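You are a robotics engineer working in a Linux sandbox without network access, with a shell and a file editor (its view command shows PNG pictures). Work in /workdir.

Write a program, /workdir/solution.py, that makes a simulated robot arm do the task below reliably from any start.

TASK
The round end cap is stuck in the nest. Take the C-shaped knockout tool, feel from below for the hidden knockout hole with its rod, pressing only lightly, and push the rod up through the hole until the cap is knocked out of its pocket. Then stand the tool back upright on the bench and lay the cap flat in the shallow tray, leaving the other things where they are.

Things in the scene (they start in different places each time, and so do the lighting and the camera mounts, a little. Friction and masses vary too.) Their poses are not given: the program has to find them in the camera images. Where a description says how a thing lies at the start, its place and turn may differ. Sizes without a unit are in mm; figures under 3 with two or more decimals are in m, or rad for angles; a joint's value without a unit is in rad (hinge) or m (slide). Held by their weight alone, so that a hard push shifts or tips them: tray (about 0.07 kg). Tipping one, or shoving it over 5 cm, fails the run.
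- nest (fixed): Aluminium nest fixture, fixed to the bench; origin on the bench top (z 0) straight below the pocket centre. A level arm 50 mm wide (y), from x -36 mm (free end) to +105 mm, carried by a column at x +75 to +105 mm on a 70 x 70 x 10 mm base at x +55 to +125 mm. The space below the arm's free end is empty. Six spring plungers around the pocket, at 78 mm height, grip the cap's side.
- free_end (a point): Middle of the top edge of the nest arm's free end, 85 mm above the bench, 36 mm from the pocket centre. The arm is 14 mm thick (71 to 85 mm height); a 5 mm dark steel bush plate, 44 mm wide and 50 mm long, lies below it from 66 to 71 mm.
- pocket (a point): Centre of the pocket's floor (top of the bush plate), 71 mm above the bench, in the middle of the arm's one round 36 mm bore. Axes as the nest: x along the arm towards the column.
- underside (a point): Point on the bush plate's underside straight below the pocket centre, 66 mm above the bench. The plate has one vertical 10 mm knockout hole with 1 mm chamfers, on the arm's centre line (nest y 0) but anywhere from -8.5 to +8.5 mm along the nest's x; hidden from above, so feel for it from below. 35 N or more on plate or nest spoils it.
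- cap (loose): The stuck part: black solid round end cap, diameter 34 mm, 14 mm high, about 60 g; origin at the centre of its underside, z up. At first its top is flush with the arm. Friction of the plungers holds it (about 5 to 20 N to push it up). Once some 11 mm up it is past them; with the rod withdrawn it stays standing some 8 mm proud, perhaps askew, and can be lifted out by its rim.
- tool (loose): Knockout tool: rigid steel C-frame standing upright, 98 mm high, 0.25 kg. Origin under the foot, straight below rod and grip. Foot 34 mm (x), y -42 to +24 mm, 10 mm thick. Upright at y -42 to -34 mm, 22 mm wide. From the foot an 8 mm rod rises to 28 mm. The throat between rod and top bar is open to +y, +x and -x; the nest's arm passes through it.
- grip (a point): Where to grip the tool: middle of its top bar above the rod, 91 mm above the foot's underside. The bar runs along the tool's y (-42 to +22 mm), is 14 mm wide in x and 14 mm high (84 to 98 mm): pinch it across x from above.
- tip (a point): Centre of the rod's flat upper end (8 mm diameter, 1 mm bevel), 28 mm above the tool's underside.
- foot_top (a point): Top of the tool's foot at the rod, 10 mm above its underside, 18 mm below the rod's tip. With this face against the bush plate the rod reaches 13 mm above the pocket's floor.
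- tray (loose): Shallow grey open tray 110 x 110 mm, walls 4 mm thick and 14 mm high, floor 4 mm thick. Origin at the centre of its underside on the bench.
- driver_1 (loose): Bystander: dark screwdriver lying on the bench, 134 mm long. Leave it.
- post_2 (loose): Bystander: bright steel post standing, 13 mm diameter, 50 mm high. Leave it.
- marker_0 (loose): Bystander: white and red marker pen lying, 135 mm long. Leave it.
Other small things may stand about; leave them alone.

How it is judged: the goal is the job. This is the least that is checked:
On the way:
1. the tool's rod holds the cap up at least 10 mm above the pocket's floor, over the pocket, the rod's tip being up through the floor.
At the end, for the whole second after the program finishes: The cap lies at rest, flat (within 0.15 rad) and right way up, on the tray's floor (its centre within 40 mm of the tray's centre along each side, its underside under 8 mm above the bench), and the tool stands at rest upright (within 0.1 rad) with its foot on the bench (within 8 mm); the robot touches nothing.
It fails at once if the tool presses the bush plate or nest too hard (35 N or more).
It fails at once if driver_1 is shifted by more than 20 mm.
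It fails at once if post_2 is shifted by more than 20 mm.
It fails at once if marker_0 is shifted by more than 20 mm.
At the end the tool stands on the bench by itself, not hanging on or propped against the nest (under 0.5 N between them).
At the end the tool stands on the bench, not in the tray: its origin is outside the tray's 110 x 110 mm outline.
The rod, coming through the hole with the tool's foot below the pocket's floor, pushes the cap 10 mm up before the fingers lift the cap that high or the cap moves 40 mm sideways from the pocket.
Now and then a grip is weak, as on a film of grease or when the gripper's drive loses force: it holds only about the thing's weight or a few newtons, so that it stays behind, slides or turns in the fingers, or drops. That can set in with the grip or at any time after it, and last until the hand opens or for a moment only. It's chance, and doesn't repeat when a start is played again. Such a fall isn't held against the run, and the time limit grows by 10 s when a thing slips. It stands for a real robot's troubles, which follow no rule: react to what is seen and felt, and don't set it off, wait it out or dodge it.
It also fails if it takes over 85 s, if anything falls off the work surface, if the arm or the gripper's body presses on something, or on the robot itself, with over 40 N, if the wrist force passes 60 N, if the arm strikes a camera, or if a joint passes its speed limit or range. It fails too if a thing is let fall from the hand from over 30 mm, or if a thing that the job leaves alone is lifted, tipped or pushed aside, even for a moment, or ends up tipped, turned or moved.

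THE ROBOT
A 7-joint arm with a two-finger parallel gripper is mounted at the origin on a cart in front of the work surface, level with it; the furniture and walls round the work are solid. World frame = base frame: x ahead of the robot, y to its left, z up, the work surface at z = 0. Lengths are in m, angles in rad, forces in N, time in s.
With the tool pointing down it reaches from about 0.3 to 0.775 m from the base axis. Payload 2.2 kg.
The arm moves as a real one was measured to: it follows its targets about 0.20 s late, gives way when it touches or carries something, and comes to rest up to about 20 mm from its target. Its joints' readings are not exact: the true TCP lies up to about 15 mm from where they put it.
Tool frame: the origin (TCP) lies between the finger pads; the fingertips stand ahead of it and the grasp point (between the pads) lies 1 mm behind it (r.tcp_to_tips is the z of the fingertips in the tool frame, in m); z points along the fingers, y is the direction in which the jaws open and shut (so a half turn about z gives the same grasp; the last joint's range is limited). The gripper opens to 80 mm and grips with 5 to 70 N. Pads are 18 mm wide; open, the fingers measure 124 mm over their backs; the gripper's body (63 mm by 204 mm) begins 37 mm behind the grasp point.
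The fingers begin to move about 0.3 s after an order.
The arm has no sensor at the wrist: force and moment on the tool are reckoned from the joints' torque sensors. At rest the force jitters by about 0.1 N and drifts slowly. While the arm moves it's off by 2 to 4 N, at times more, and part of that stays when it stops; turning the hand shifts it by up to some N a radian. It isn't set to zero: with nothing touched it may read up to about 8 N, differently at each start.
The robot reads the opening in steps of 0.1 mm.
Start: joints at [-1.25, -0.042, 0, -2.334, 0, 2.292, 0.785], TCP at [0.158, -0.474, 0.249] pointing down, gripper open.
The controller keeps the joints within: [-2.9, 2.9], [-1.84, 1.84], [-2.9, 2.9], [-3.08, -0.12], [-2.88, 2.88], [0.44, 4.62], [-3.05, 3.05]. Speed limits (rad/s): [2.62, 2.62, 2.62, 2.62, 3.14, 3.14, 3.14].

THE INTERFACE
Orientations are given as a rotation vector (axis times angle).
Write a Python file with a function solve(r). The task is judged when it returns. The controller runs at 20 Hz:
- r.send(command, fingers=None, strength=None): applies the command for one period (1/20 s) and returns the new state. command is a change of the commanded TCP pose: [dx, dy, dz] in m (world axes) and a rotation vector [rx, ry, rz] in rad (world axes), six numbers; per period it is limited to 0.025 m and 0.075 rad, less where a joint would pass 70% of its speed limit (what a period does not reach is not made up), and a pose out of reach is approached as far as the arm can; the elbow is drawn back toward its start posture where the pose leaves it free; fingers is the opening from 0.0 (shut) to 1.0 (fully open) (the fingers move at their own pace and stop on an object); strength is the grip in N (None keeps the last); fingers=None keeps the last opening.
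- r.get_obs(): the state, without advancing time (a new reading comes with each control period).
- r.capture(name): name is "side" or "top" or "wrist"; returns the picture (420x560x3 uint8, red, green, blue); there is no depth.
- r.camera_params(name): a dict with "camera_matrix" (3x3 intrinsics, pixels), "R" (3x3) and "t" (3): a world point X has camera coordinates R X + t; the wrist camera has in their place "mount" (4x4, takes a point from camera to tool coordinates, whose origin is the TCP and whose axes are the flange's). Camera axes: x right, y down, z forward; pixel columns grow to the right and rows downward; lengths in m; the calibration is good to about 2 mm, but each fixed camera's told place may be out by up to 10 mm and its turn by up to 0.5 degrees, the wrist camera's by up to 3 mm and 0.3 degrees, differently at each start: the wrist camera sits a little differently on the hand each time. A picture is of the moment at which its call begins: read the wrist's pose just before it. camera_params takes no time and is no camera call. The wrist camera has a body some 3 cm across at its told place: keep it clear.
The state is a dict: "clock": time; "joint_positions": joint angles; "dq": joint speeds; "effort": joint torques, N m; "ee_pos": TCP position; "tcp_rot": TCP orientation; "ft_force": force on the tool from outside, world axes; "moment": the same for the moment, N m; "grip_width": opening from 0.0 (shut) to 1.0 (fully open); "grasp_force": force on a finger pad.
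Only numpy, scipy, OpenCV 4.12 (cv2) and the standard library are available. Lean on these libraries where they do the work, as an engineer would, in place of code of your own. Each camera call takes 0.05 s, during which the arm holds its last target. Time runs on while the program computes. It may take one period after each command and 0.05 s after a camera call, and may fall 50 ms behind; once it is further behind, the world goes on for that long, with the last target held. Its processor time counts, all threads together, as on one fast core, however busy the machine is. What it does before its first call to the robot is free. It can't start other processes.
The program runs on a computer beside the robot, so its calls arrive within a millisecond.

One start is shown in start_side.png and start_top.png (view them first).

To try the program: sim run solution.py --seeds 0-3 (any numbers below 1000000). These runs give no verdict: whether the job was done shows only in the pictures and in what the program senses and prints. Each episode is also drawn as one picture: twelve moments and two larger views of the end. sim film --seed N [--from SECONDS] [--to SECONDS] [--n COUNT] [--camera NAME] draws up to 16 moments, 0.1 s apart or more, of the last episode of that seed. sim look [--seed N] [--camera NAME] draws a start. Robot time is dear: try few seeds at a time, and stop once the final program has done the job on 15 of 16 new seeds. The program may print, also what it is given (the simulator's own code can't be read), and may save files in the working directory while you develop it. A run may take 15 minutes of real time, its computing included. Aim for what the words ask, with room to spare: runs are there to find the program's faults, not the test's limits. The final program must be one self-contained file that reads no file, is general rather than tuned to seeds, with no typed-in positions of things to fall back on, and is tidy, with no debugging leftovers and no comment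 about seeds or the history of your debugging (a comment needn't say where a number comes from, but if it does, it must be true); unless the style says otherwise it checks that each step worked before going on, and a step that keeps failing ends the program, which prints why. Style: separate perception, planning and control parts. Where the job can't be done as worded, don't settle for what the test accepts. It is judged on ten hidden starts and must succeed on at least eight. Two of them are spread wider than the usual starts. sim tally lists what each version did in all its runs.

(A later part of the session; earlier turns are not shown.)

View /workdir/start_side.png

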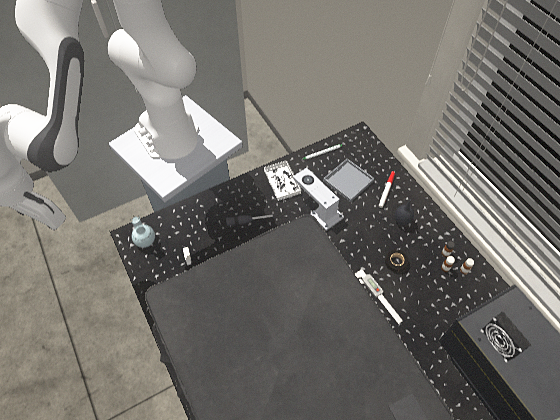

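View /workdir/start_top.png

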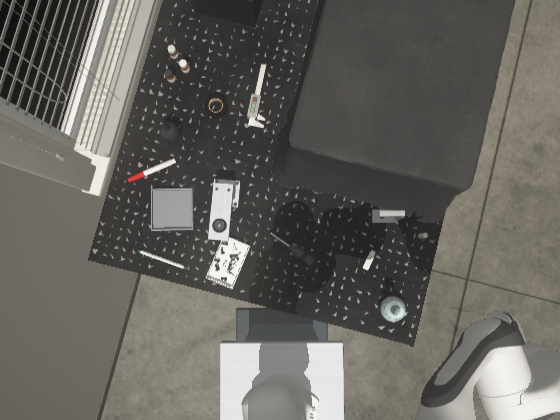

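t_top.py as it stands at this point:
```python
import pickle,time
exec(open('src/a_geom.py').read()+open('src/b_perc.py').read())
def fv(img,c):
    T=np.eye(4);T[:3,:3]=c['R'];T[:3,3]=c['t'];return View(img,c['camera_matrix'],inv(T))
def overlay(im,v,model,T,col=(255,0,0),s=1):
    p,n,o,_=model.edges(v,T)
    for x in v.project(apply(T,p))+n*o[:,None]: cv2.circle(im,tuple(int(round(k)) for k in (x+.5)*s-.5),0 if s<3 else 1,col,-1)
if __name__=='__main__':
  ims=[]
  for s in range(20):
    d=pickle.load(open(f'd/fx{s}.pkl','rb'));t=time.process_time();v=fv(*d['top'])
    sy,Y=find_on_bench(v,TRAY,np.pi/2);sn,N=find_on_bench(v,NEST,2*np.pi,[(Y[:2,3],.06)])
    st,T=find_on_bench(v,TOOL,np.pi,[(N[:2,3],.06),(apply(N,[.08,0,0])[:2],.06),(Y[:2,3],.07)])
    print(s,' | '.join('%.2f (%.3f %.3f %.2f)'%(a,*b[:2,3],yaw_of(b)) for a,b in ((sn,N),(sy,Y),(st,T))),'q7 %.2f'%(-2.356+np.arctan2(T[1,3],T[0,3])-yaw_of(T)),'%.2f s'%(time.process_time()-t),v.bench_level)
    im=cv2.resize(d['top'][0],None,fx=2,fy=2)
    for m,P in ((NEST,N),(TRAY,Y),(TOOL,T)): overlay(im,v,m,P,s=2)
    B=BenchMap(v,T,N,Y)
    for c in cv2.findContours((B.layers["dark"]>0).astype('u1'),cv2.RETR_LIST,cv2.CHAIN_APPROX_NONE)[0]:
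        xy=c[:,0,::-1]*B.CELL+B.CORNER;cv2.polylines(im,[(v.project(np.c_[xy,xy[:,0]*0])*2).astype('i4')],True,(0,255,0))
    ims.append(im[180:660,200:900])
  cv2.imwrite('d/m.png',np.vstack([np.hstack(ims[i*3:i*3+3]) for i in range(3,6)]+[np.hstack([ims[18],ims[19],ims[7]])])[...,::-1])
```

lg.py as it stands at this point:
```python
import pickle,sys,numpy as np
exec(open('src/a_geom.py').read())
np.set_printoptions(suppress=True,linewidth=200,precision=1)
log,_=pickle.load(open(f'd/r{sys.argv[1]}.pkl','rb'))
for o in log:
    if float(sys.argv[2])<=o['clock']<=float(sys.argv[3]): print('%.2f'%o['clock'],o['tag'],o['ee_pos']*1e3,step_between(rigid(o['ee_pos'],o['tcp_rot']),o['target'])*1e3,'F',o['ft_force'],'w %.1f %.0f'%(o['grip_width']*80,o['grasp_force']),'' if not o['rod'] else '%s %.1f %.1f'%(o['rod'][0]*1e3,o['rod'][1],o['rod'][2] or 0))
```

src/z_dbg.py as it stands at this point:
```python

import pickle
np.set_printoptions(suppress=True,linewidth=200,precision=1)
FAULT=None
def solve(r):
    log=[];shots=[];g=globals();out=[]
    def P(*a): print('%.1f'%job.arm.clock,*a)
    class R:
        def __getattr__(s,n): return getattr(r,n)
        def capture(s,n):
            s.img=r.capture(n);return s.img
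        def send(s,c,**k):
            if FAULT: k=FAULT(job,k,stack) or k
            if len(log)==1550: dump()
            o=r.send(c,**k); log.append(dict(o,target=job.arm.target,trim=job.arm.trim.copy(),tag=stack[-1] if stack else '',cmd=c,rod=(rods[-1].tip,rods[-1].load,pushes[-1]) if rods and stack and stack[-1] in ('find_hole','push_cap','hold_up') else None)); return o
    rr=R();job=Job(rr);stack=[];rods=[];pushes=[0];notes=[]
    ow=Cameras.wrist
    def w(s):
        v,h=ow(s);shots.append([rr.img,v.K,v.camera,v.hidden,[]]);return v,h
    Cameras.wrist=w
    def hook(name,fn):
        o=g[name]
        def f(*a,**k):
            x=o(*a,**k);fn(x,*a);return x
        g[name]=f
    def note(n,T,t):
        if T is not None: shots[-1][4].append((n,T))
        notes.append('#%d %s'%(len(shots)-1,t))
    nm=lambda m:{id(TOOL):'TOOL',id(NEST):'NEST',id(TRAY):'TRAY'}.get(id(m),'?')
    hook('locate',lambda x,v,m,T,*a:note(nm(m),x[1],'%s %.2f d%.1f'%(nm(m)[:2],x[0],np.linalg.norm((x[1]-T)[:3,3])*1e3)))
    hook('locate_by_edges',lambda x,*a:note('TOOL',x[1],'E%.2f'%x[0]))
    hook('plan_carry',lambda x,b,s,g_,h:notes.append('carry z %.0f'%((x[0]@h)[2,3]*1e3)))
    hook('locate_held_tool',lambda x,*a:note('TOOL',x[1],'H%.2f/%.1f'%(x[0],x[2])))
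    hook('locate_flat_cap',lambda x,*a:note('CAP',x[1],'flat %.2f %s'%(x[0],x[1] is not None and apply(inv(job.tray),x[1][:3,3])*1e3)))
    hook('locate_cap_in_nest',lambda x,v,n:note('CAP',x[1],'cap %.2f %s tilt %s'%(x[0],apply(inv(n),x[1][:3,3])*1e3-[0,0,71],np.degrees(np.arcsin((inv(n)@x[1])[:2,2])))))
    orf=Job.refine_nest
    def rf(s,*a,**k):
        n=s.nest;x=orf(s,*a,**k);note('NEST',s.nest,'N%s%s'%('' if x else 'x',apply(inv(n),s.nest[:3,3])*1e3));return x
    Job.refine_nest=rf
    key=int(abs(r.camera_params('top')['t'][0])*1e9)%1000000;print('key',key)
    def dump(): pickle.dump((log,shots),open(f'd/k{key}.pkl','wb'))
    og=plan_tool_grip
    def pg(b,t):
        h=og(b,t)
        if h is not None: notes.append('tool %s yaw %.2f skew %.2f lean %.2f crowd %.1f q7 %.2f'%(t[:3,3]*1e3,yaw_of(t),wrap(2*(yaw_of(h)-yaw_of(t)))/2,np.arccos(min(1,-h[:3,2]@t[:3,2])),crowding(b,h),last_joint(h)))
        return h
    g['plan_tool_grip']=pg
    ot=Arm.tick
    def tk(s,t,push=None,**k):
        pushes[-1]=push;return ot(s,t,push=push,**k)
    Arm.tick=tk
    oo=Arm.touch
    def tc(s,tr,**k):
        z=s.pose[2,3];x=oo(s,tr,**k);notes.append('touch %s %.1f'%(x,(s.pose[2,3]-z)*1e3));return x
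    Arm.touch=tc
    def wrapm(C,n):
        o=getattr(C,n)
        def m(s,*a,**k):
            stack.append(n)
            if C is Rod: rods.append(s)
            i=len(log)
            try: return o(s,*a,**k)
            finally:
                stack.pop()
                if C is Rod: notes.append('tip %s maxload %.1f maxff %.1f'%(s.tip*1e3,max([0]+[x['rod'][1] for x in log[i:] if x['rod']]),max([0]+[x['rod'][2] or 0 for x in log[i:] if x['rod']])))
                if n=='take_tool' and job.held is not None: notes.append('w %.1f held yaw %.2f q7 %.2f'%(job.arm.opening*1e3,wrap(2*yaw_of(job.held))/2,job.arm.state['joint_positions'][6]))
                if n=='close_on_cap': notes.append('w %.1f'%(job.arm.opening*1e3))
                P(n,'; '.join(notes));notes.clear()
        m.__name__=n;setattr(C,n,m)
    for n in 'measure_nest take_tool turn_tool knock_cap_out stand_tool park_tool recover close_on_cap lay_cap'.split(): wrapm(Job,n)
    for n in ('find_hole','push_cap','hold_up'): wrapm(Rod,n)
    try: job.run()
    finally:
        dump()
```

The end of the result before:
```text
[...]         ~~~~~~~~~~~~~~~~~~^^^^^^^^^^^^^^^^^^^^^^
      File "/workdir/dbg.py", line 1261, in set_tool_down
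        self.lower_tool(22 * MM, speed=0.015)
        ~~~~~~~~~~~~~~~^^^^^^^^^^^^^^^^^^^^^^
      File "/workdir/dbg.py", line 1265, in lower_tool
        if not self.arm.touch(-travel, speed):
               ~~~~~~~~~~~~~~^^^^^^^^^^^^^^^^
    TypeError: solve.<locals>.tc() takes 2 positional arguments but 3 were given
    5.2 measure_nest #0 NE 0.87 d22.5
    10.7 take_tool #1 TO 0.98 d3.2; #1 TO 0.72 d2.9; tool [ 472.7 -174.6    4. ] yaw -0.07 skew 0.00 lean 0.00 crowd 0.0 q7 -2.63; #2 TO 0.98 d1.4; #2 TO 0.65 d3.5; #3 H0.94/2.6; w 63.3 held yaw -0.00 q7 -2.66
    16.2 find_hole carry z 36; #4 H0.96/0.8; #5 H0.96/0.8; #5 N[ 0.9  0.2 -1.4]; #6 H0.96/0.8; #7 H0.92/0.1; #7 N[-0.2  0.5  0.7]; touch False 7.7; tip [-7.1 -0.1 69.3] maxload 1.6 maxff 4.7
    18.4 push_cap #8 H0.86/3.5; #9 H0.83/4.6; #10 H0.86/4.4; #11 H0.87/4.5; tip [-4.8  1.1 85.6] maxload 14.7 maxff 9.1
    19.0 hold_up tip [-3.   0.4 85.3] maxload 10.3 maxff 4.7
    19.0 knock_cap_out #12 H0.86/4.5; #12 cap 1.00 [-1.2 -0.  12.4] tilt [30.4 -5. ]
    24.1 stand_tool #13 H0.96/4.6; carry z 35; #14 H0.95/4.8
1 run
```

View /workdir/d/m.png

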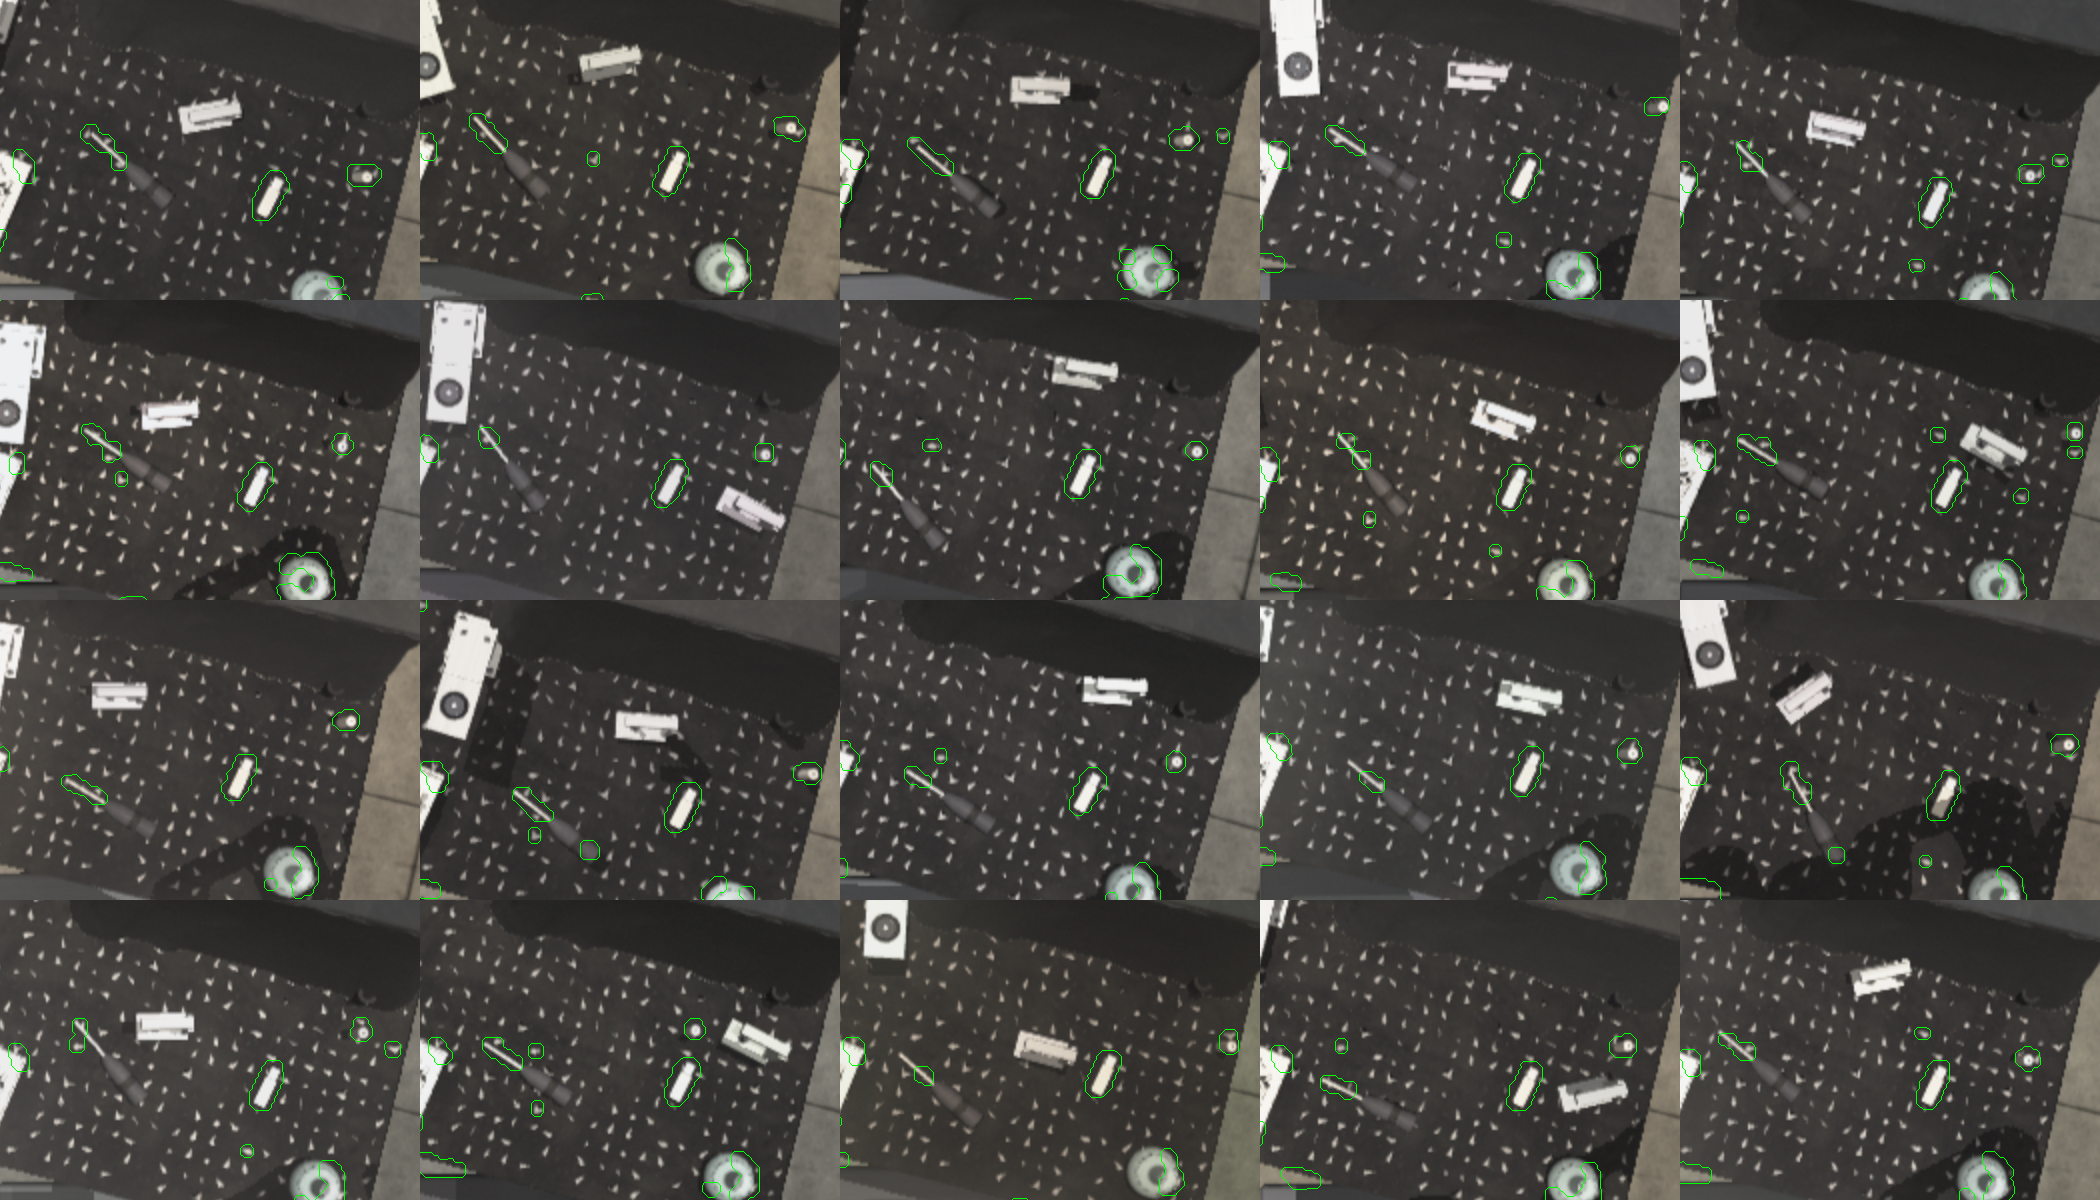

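```bash
cd /workdir; sed -i 's/def tc(s,tr,\*\*k)/def tc(s,tr,*a,**k)/; s/x=oo(s,tr,\*\*k)/x=oo(s,tr,*a,**k)/' src/z_dbg.py; cat > sl.py <<'E'
from t_top import *
np.set_printoptions(suppress=True,linewidth=200,precision=1)
for s,ks in ((8,range(7,14)),(11,range(3,15)),(9,range(13,20))):
    log,shots=pickle.load(open(f'd/r{s}.pkl','rb'));H0=None
    for k in ks:
        img,K,cam,hid,f=shots[k];T=[t for m,t in f if m=='TOOL'][0];H=inv(cam)@T
        H0=H if H0 is None else H0;D=inv(H0)@H;print(s,k,(apply(D,TOOL_BAR)-TOOL_BAR)*1e3,Rotation.from_matrix(D[:3,:3]).as_rotvec()*1e3)
E
python3 sl.py; python3 lg.py 8 25 29 | sed 's/\[[^]]*\] \[[^]]*\] F/F/' | awk 'NR%3==0||NR>62';  python3 lg.py 11 9 17 | sed 's/\[[^]]*\] \[[^]]*\] F/F/' | awk 'NR%8==0||NR>130'
```

```text
8 7 [0. 0. 0.] [0. 0. 0.]
8 8 [ 0.3 -0.1 -0.3] [1.  2.1 0.8]
8 9 [ 0.2 -0.1 -0.2] [1.1 1.6 1.7]
8 10 [ 0.2 -0.1 -0.2] [1.1 1.6 1.8]
8 11 [-0.3  0.2  0.3] [-1.  -1.5 -0.3]
8 12 [ 0.9 -0.9 -3.4] [ 6.9 38.7 11.3]
8 13 [ 1.  -0.9 -3.4] [ 7.5 32.9 11.7]
11 3 [0. 0. 0.] [-0. -0.  0.]
11 4 [ 0.1 -0.2 -0.2] [ 1.2 -3.8  0.5]
11 5 [ 0.1 -0.2 -0.2] [ 1.3 -3.7  0.5]
11 6 [ 0.1 -0.2 -0.2] [ 1.3 -3.8  0.6]
11 7 [-0.  -0.1 -0. ] [ 0.8 -4.8 -1.7]
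11 8 [ 1.1 -0.9 -2.7] [5.  4.1 5.1]
11 9 [ 0.7 -0.7 -2.8] [4.5 6.1 3.7]
11 10 [ 0.7 -0.7 -2.7] [ 4.6 10.6  2.9]
11 11 [ 0.7 -0.7 -2.7] [5.2 1.3 4.1]
11 12 [ 0.7 -0.6 -2.7] [4.5 9.5 2.5]
11 13 [ 0.3 -0.4 -2.3] [3.1 2.  0.6]
11 14 [ 0.1 -0.2 -2.2] [ 2.2  0.9 -0.7]
9 13 [-0.  0.  0.] [-0. -0.  0.]
9 14 [-0.1 -0.   0.1] [5.5 5.1 7.9]
9 15 [-0.2 -0.1  0.1] [ 5.8 22.6  7.3]
9 16 [-0.2 -0.1  0.1] [ 5.3 26.3  7.1]
9 17 [-0.4  0.1  0.3] [ 4.7 25.1  4.8]
9 18 [-0.3 -0.1  0.2] [ 5.2 34.4  7.1]
9 19 [-0.1 -0.   0.1] [ 4.9 12.7  5.6]
25.14 knock_cap_out F [-0.5  9.9  0.9] w 63.2 52 
25.29 knock_cap_out F [-0.5 10.5  1.4] w 63.2 52 
25.44 knock_cap_out F [-0.7 10.3  1.2] w 63.2 52 
25.59 find_hole F [-1.  10.   0.9] w 63.2 52 [-7.2 -1.1 60.8] 0.3 0.0
25.74 find_hole F [-1.6 10.9  1. ] w 63.2 52 [-7.5  0.6 61.6] 0.0 0.0
25.89 find_hole F [-1.  10.4  0.2] w 63.2 52 [-7.3  0.1 63.6] 0.4 0.0
26.04 find_hole F [-1.6 10.1  1.2] w 63.2 52 [-7.2 -0.6 65.3] -0.3 0.0
26.19 find_hole F [-1.5 10.2 -0.3] w 63.2 52 [-7.6  0.6 66.3] 1.0 0.0
26.34 find_hole F [-0.1  9.8 -1.5] w 63.2 52 [-7.9 -0.7 66.3] 2.3 0.0
26.49 find_hole F [-0.8 10.8 -1.2] w 63.2 52 [-8.2  0.2 66.8] 1.9 5.0
26.64 find_hole F [-0.1  8.7 -7.3] w 63.1 70 [-6.7 -0.4 67.5] 3.5 5.4
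26.79 find_hole F [-1.2 11.5 -5.5] w 63.0 70 [-6.2  0.  68.1] 6.6 4.9
26.94 find_hole F [-1.8 10.8 -4.4] w 63.0 70 [-5.9 -0.  68.1] 4.9 4.5
27.09 find_hole F [-2.3  9.5 -3.9] w 63.0 70 [-5.6 -0.1 68.1] 5.0 4.3
27.24 find_hole F [-2.1 10.4 -3.6] w 63.0 70 [-4.5 -0.2 68.1] 5.0 4.2
27.39 find_hole F [-2.  10.4 -3.5] w 63.0 70 [-3.3  0.2 68. ] 4.9 4.1
27.54 find_hole F [-1.5 10.1 -3.1] w 63.0 70 [-2.  -0.2 68. ] 4.6 4.1
27.69 find_hole F [-1.6 10.6 -3.2] w 63.0 70 [-0.9  0.1 68. ] 4.3 4.1
27.84 find_hole F [-1.6 10.  -3.2] w 63.0 70 [ 0.4 -0.3 68. ] 4.3 4.1
27.99 find_hole F [-2.2 10.2 -2.8] w 63.0 70 [ 1.4  0.1 68. ] 4.0 4.2
28.14 find_hole F [-2.4  9.8 -3.2] w 63.0 70 [ 2.7 -0.3 68. ] 4.3 4.3
28.19 find_hole F [-2.   9.2 -3.4] w 63.0 70 [ 3.1 -0.4 68. ] 4.3 4.3
28.24 find_hole F [-2.4  9.6 -3.1] w 63.0 70 [ 3.4 -0.2 68. ] 4.5 4.3
28.29 find_hole F [-2.5 10.5 -3. ] w 63.0 70 [ 3.8  0.1 68. ] 4.2 4.3
28.34 find_hole F [-2.8 10.6 -2.9] w 63.0 70 [ 4.2  0.2 68. ] 4.1 4.4
28.39 find_hole F [-3.1 10.9 -3.1] w 63.0 70 [ 4.6 -0.  68. ] 4.1 4.4
28.44 find_hole F [-2.6  9.3 -2.9] w 63.0 70 [ 5.1 -0.3 68. ] 4.2 4.4
28.49 find_hole F [-2.5  8.8 -3.2] w 63.0 70 [ 5.4 -0.4 68. ] 4.0 4.4
28.54 find_hole F [-2.7 10.  -3. ] w 63.0 70 [ 5.7 -0.2 68.1] 4.4 4.5
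28.59 find_hole F [-1.9 10.1  0.3] w 63.0 70 [ 6.1  0.1 68.1] 4.1 4.5
28.64 find_hole F [-2.8 10.6  1.2] w 63.0 70 [ 6.9  0.2 68.5] 0.8 4.8
28.69 push_cap F [-3.9 10.8  1.2] w 63.0 70 [ 8.8  0.2 69.7] -0.1 4.8
28.79 park_tool F [-3.   9.9  0.3] w 63.0 70 
28.84 park_tool F [-3.1  9.  -0.4] w 63.0 70 
28.89 park_tool F [-2.6  9.5  1.5] w 63.0 70 
28.99 park_tool F [-1.8 10.2  0.8] w 63.0 70 
9.38 take_tool F [-4.9  4.8 -1.6] w 80.0 0 
9.78 take_tool F [-4.8  6.2 -2.4] w 63.1 70 
10.18 take_tool F [-4.5  5.1 -2.5] w 63.3 30 
10.57 take_tool F [-4.   5.8 -4.3] w 63.3 30 
11.03 knock_cap_out F [-4.5  3.8 -5.4] w 63.3 30 
11.43 knock_cap_out F [-4.7  5.1 -5.7] w 63.3 30 
11.82 knock_cap_out F [-3.4  4.6 -3.9] w 63.3 30 
12.22 knock_cap_out F [-4.   4.6 -3.9] w 63.3 30 
12.62 knock_cap_out F [-4.2  5.6 -4.9] w 63.3 30 
13.07 knock_cap_out F [-4.   6.2 -6. ] w 63.3 30 
13.57 knock_cap_out F [-4.9  5.2 -5.4] w 63.3 30 
13.97 knock_cap_out F [-3.4  4.9 -5. ] w 63.3 30 
14.38 knock_cap_out F [-4.4  7.2 -4.5] w 63.3 30 
14.82 knock_cap_out F [-4.3  6.  -3.4] w 63.3 30 
15.22 knock_cap_out F [-4.2  6.3 -3.4] w 63.3 30 
15.62 find_hole F [-3.3  6.3 -4. ] w 63.3 30 [-7.4  0.4 63.2] 0.9 0.0
15.78 find_hole F [-3.   4.8 -4.3] w 63.3 30 [-6.8 -0.8 65.1] 0.5 0.0
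15.82 find_hole F [-3.6  5.4 -4.4] w 63.3 30 [-7.1 -0.2 65.6] 0.9 0.0
15.88 find_hole F [-3.4  5.2 -4.4] w 63.3 30 [-7.5  0.7 66.1] 1.1 0.0
15.93 find_hole F [-3.4  5.7 -4.7] w 63.3 30 [-7.9  1.1 66.4] 1.1 0.0
15.97 find_hole F [-3.8  6.1 -4.9] w 63.3 30 [-8.   0.9 66.6] 1.3 0.0
16.02 find_hole F [-3.8  5.3 -4.5] w 63.3 30 [-7.7  0.2 66.8] 1.5 0.0
16.07 find_hole F [-3.8  5.4 -4.7] w 63.3 30 [-7.2 -0.8 67.1] 1.2 0.0
16.12 find_hole F [-3.4  5.3 -5. ] w 63.3 30 [-6.9 -1.2 67.7] 1.3 0.0
16.18 find_hole F [-3.3  5.1 -4.8] w 63.3 30 [-6.9 -0.9 68.4] 1.6 4.7
16.23 push_cap F [-3.8  5.7 -5.5] w 63.3 30 [-7.1 -0.1 69.3] 1.4 4.7
16.27 push_cap F [-4.1  5.9 -4.9] w 63.3 30 [-7.4  0.8 70.1] 2.1 4.3
16.32 push_cap F [-2.8  6.3 -5.2] w 63.3 30 [-6.5  1.5 71.3] 1.5 3.9
16.43 push_cap F [-2.7  6.4 -8.9] w 63.0 70 [-5.1  1.4 72.4] 1.9 3.5
16.48 push_cap F [-2.8  5.6 -8.9] w 63.0 70 [-5.1  0.2 72.9] 5.5 3.6
16.52 push_cap F [-3.2  5.3 -8.1] w 63.0 70 [-5.5  0.2 72.8] 5.5 4.0
16.57 push_cap F [-3.6  5.4 -8.6] w 63.0 70 [-5.8  0.2 72.9] 4.7 4.4
16.62 push_cap F [-3.5  6.2 -9.3] w 63.0 70 [-5.7  0.4 72.9] 5.3 4.8
16.68 push_cap F [-3.4  6.5 -9.7] w 63.0 70 [-5.7  0.3 72.9] 5.9 5.2
16.73 push_cap F [-4.2  5.5 -9. ] w 63.0 70 [-5.7  0.3 72.9] 6.4 5.6
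16.77 push_cap F [-3.9  5.6 -9.2] w 63.0 70 [-5.7  0.3 73. ] 5.6 6.0
16.82 push_cap F [ -4.6   6.2 -10. ] w 63.0 70 [-5.7  0.3 73.2] 5.8 6.4
16.88 push_cap F [-4.8  5.7 -9.4] w 63.0 70 [-5.6  0.3 73.3] 6.6 6.8
16.93 push_cap F [-5.1  5.6 -9.7] w 63.0 70 [-5.5  0.4 73.4] 6.0 7.2
16.98 push_cap F [ -4.1   6.7 -10.7] w 63.0 70 [-5.4  0.5 73.5] 6.3 7.6
```

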